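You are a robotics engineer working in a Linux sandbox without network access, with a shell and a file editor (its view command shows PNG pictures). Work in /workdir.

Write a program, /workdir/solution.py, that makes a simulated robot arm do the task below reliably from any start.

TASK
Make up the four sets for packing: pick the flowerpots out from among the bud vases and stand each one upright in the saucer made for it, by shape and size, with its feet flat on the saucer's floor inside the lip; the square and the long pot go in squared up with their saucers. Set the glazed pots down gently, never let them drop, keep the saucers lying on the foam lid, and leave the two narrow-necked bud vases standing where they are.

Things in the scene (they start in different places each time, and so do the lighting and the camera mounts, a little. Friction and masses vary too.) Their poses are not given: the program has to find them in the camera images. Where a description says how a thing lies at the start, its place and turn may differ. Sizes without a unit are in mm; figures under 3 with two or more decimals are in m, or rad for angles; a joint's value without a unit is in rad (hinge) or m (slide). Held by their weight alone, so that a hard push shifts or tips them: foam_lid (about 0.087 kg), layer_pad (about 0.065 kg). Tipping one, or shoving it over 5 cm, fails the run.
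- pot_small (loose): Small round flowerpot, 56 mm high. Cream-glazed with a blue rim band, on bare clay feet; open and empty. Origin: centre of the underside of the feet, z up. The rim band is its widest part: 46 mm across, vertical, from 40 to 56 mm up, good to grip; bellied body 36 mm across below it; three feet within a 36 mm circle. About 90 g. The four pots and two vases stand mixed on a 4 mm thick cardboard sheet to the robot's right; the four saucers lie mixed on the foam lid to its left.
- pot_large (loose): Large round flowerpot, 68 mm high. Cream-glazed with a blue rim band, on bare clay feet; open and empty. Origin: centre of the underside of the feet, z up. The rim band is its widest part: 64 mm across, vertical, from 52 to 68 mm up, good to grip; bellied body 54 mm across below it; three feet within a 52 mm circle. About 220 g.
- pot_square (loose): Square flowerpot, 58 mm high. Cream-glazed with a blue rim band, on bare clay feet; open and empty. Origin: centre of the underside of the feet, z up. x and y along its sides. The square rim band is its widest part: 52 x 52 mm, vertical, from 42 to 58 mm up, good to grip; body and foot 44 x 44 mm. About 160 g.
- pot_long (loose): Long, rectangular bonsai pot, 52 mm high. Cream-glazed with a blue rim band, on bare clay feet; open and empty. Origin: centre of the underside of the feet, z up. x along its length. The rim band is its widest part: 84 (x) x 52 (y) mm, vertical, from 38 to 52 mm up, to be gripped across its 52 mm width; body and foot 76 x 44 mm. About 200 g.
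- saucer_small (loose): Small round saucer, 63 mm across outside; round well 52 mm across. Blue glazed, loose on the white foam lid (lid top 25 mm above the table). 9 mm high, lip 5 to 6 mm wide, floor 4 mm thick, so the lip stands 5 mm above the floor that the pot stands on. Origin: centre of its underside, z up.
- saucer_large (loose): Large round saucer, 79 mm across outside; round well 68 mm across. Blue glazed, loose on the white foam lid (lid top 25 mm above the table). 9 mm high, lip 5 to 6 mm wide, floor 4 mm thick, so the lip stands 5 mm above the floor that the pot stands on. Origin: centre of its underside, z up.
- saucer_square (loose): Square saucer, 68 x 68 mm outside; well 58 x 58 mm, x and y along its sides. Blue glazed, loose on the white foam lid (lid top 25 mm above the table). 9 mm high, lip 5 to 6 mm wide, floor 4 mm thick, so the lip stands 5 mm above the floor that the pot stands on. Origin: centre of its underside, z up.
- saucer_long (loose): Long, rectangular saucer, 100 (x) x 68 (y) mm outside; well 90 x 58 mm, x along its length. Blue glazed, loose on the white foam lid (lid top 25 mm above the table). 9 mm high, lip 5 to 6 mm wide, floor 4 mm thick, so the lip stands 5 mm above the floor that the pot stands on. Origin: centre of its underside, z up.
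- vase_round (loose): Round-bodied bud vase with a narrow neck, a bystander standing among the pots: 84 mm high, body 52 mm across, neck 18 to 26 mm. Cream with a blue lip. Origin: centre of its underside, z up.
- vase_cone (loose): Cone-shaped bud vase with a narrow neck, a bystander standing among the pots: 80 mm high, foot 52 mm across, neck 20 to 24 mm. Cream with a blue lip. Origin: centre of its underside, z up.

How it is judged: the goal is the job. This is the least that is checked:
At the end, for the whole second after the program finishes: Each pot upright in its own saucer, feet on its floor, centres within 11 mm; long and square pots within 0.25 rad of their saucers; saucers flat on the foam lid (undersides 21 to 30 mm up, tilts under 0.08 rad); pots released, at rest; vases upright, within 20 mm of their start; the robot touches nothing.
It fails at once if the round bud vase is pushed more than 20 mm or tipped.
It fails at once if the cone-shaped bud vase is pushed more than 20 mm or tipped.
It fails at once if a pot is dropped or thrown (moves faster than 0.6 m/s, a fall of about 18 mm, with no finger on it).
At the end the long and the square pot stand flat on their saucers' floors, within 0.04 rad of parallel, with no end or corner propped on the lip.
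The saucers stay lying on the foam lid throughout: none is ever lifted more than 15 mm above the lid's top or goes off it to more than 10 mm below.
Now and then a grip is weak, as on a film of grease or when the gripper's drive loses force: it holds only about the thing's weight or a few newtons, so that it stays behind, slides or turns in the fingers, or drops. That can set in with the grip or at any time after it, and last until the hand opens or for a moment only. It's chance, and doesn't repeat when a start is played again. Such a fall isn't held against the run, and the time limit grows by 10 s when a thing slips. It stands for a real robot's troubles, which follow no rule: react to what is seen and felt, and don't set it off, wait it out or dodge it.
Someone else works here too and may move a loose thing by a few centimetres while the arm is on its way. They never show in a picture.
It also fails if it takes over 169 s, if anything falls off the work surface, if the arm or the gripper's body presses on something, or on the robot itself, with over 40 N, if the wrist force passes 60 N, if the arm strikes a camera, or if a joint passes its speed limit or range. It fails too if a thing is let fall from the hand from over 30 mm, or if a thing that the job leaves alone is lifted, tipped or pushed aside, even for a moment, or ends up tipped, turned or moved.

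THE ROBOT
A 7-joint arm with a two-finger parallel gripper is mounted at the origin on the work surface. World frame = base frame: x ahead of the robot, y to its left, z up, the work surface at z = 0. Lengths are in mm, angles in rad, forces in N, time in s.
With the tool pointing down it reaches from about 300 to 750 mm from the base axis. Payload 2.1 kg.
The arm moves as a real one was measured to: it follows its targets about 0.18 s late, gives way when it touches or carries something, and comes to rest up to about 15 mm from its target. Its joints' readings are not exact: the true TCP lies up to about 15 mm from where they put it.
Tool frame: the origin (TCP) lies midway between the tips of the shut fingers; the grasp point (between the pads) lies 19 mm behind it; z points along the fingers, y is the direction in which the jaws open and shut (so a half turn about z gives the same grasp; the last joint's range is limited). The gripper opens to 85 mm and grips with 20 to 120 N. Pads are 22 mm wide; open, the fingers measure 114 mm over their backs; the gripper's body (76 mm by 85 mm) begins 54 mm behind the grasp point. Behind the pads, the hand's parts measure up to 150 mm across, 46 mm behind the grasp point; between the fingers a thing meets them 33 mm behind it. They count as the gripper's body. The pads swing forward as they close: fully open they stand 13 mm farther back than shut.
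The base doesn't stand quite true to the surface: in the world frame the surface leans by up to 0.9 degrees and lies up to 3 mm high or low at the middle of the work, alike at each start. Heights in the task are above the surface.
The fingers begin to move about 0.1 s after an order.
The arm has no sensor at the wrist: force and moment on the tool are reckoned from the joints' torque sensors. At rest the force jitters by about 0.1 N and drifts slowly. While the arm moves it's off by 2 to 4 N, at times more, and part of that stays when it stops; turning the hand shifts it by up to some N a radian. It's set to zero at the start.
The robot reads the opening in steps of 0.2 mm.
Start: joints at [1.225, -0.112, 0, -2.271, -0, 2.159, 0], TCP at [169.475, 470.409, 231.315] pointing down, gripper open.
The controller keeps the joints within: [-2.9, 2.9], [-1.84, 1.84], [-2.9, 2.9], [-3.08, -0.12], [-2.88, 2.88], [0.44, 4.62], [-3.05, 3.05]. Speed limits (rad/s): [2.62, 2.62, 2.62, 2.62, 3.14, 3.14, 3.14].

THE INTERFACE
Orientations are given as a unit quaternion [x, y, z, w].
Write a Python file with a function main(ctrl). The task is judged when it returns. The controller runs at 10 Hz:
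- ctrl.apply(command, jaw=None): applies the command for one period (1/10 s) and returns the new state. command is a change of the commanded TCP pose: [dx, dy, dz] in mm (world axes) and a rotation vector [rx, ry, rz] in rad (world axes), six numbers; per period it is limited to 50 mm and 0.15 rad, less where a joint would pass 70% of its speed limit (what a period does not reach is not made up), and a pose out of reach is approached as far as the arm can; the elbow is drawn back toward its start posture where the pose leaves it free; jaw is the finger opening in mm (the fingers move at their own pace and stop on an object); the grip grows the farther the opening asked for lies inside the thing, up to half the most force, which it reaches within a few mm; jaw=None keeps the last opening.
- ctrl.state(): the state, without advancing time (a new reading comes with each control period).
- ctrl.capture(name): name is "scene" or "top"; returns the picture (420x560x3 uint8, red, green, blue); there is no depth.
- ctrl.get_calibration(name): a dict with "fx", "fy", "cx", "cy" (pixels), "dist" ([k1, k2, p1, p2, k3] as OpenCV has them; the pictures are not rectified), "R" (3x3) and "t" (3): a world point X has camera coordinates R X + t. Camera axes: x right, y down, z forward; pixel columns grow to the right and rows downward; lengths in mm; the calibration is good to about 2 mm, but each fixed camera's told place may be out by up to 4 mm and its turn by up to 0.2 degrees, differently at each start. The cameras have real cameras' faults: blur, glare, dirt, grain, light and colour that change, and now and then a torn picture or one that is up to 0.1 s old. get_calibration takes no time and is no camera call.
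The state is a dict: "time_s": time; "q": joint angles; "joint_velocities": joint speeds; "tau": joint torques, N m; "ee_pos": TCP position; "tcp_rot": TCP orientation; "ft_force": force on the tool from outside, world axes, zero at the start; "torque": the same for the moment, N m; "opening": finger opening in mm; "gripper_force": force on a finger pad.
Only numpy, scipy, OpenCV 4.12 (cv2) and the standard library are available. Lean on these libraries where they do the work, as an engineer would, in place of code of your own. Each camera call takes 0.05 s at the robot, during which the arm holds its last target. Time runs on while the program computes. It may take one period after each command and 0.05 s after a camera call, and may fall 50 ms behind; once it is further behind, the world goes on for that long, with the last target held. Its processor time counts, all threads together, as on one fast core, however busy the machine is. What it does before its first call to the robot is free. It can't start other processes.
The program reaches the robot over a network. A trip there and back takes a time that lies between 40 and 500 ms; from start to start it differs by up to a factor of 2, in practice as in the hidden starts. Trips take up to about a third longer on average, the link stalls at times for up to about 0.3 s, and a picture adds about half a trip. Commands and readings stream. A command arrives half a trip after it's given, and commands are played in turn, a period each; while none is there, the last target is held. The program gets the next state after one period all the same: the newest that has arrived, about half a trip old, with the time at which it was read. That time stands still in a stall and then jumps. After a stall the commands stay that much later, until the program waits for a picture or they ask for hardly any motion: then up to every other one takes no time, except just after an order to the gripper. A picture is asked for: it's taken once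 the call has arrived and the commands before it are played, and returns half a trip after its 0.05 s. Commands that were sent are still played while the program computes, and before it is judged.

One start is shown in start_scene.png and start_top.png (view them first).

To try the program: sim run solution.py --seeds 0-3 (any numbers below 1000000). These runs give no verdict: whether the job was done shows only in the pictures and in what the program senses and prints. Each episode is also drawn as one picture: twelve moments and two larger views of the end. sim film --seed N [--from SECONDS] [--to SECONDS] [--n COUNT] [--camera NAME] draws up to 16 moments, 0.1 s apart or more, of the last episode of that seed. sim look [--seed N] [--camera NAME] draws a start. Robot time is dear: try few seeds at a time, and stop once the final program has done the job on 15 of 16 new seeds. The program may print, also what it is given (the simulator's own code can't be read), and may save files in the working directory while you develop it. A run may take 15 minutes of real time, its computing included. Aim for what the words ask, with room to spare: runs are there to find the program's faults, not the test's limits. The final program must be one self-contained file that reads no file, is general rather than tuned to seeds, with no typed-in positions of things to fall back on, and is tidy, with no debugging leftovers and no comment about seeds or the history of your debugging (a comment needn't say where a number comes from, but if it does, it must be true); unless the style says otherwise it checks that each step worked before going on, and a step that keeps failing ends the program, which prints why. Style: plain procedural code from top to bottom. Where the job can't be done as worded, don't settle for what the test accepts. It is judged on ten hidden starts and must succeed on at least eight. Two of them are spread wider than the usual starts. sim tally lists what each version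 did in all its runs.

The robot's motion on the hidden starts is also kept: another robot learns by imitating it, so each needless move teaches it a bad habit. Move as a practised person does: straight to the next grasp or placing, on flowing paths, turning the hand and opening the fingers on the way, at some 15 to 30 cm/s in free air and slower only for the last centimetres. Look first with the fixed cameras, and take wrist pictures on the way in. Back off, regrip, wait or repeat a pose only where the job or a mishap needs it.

View /workdir/start_scene.png

View /workdir/start_top.png

```bash
cd /workdir; ls -la; sim --help; sim run --help; sim look --help; sim film --help; nproc; python3 -c "import cv2,scipy,numpy;print(cv2.__version__,scipy.__version__,numpy.__version__)"
```

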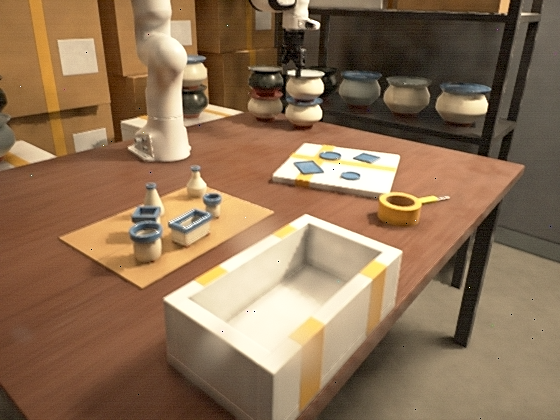

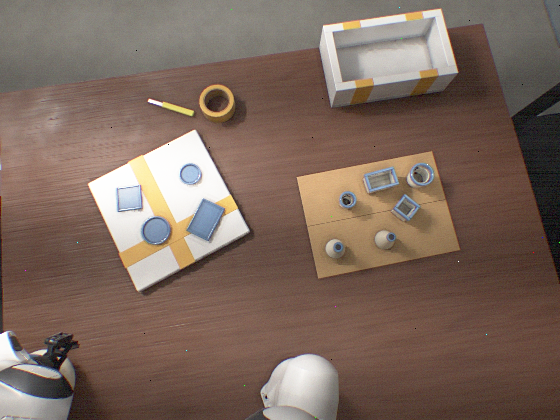

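```text
total 796
drwxr-xr-x  3 agent agent   4096 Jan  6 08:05 .
drwxr-xr-x 23 root  root    4096 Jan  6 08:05 ..
drwxr-xr-x  2 agent agent   4096 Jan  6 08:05 pics
-rw-r--r--  1 agent agent 391115 Jan  1  1970 start_scene.png
-rw-r--r--  1 agent agent 406241 Jan  1  1970 start_top.png
usage: sim [-h] {run,look,film,tally} ...

positional arguments:
  {run,look,film,tally}

options:
  -h, --help            show this help message and exit
usage: sim run [-h] [--seeds SEEDS] [--film] program

positional arguments:
  program

options:
  -h, --help     show this help message and exit
  --seeds SEEDS
  --film
usage: sim look [-h] [--seed SEED] [--camera CAMERA]

options:
  -h, --help       show this help message and exit
  --seed SEED
  --camera CAMERA
usage: sim film [-h] [--seed SEED] [--from START] [--to STOP] [--n N]
                [--camera CAMERA]

options:
  -h, --help       show this help message and exit
  --seed SEED
  --from START
  --to STOP
  --n N
  --camera CAMERA
4
4.12.0 1.16.1 2.3.5
```

```bash
cd /workdir; mkdir -p dev data; cat > dev/probe0.py <<'E'
import numpy as np, cv2, pickle, time
def main(ctrl):
    out={}
    s=ctrl.state(); print(s)
    for n in ("top","scene"):
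        c=ctrl.get_calibration(n); print(n,c)
        out[n+"_cal"]=c
        out[n]=[]
        for i in range(3):
            out[n].append(ctrl.capture(n)); print(ctrl.state()["time_s"])
    pickle.dump(out,open("/workdir/data/look_%d.pkl"%int(time.time()*1000),"wb"))
E
sim run dev/probe0.py --seeds 0-1; ls data pics; sim look --seed 2; sim tally
```

```text
seed 0: ran (2.68 s)
  peaks (forces smoothed over 0.04 s; joint_speed as a share of its limit): {'wrist_N': 0.06, 'joint_speed': 0.0}
  printed:
    {'time_s': 0.0, 'q': array([ 1.22499015e+00, -1.12360995e-01,  3.78794098e-06, -2.26997376e+00,
            7.27526126e-08,  2.15912286e+00,  1.88235111e-05]), 'joint_velocities': array([-8.75534318e-04,  1.81510187e-05, -2.83112605e-04,  4.22974347e-04,
            5.40483646e-04,  1.20783865e-03, -2.25119572e-04]), 'tau': array([ -0.19816562, -26.76651921,  -0.2900735 ,  22.51382683,
             0.65441441,   2.28097972,   0.18083468]), 'ee_pos': array([169.61577691, 470.79018962, 232.06349235]), 'tcp_rot': array([ 8.18220227e-01,  5.74904418e-01,  6.17892238e-04, -4.33943220e-04]), 'ft_force': array([0., 0., 0.]), 'torque': array([-0.00187835, -0.00121498, -0.00282533]), 'gripper_force': 0.0, 'opening': 85.47}
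    top {'fx': 428.39124999999996, 'fy': 428.39124999999996, 'cx': 276.79625000000004, 'cy': 189.97875, 'dist': array([0., 0., 0., 0., 0.]), 'R': array([[ 0.02410267, -0.99968969, -0.00629198],
           [-0.97961852, -0.02236237, -0.19961831],
           [ 0.19941566,  0.01097507, -0.97985353]]), 't': array([ -29.662378  ,  495.77660463, 1111.90492709])}
    0.1667
    0.3917
    0.6417
    scene {'fx': 430.84999999999997, 'fy': 430.84999999999997, 'cx': 278.71250000000003, 'cy': 175.375, 'dist': array([ 0.16, -0.22,  0.  ,  0.  ,  0.  ]), 'R': array([[ 0.78641443,  0.61764673,  0.00805373],
           [ 0.23729956, -0.2900509 , -0.92712426],
           [-0.57029927,  0.73101505, -0.37466751]]), 't': array([-372.22998703,  -80.56387835, 1505.78117185])}
    0.8667
    1.1
    1.3333
seed 1: ran (2.4 s)
  peaks (forces smoothed over 0.04 s; joint_speed as a share of its limit): {'wrist_N': 0.06, 'joint_speed': 0.0}
  printed:
    {'time_s': 0.0, 'q': array([ 1.22500221e+00, -1.12349948e-01, -1.30224402e-05, -2.26998576e+00,
            3.47786092e-06,  2.15915474e+00, -5.00211031e-06]), 'joint_velocities': array([-7.70953328e-04,  2.83749290e-04,  1.08134953e-03,  1.04167036e-03,
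            6.30256673e-04,  6.64981658e-04, -2.02263496e-05]), 'tau': array([ -0.19520175, -26.74446519,  -0.27947133,  22.54007968,
             0.67405985,   2.28945001,   0.18048937]), 'ee_pos': array([169.61812223, 470.79224757, 232.05533793]), 'tcp_rot': array([ 8.18215256e-01,  5.74911487e-01,  6.20157764e-04, -4.38405440e-04]), 'ft_force': array([0., 0., 0.]), 'torque': array([ 0.00278806, -0.00637896,  0.00188728]), 'gripper_force': 0.0, 'opening': 85.47}
    top {'fx': 428.39124999999996, 'fy': 428.39124999999996, 'cx': 276.79625000000004, 'cy': 189.97875, 'dist': array([0., 0., 0., 0., 0.]), 'R': array([[-0.1203635 , -0.99268333, -0.00961458],
           [-0.97128577,  0.11976013, -0.20557594],
           [ 0.20522326, -0.01540533, -0.97859394]]), 't': array([  32.72735789,  500.9807972 , 1092.02114435])}
    0.1333
    0.3333
    0.5083
    scene {'fx': 430.84999999999997, 'fy': 430.84999999999997, 'cx': 278.71250000000003, 'cy': 175.375, 'dist': array([ 0.16, -0.22,  0.  ,  0.  ,  0.  ]), 'R': array([[ 0.80165702,  0.59757973, -0.01563629],
           [ 0.22523768, -0.32618035, -0.9180819 ],
           [-0.55372738,  0.73246491, -0.39608224]]), 't': array([-394.95255601,  -90.47195458, 1475.25944272])}
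    0.7
    0.8833
    1.0583
2 run
data:
look_1799222787625.pkl
look_1799222788379.pkl

pics:
picture: /workdir/pics/look_1.png
version 1, dev/probe0.py: 2 runs, on seeds 0-1; peak wrist force 0 N, highest fall 0 mm, largest shift of a thing to be left alone 0 mm
The program as it stands hasn't run.
```

View /workdir/pics/look_1.png

```bash
cd /workdir; cat > dev/v.py <<'E'
import pickle,glob,cv2,numpy as np
rows=[]
for f in sorted(glob.glob('data/look_*.pkl')):
    d=pickle.load(open(f,'rb'))
    a=cv2.resize(d['top'][0][110:330,60:500],None,fx=3.5,fy=3.5,interpolation=cv2.INTER_CUBIC)
    rows.append(a)
cv2.imwrite('pics/a.png',np.vstack(rows)[:,:,::-1])
rows=[]
for f in sorted(glob.glob('data/look_*.pkl')):
    d=pickle.load(open(f,'rb'))
    a=cv2.resize(d['scene'][0][110:310,30:430],None,fx=3.8,fy=3.8,interpolation=cv2.INTER_CUBIC)
    rows.append(a)
cv2.imwrite('pics/b.png',np.vstack(rows)[:,:,::-1])
E
python3 dev/v.py
```

View /workdir/pics/a.png

View /workdir/pics/b.png

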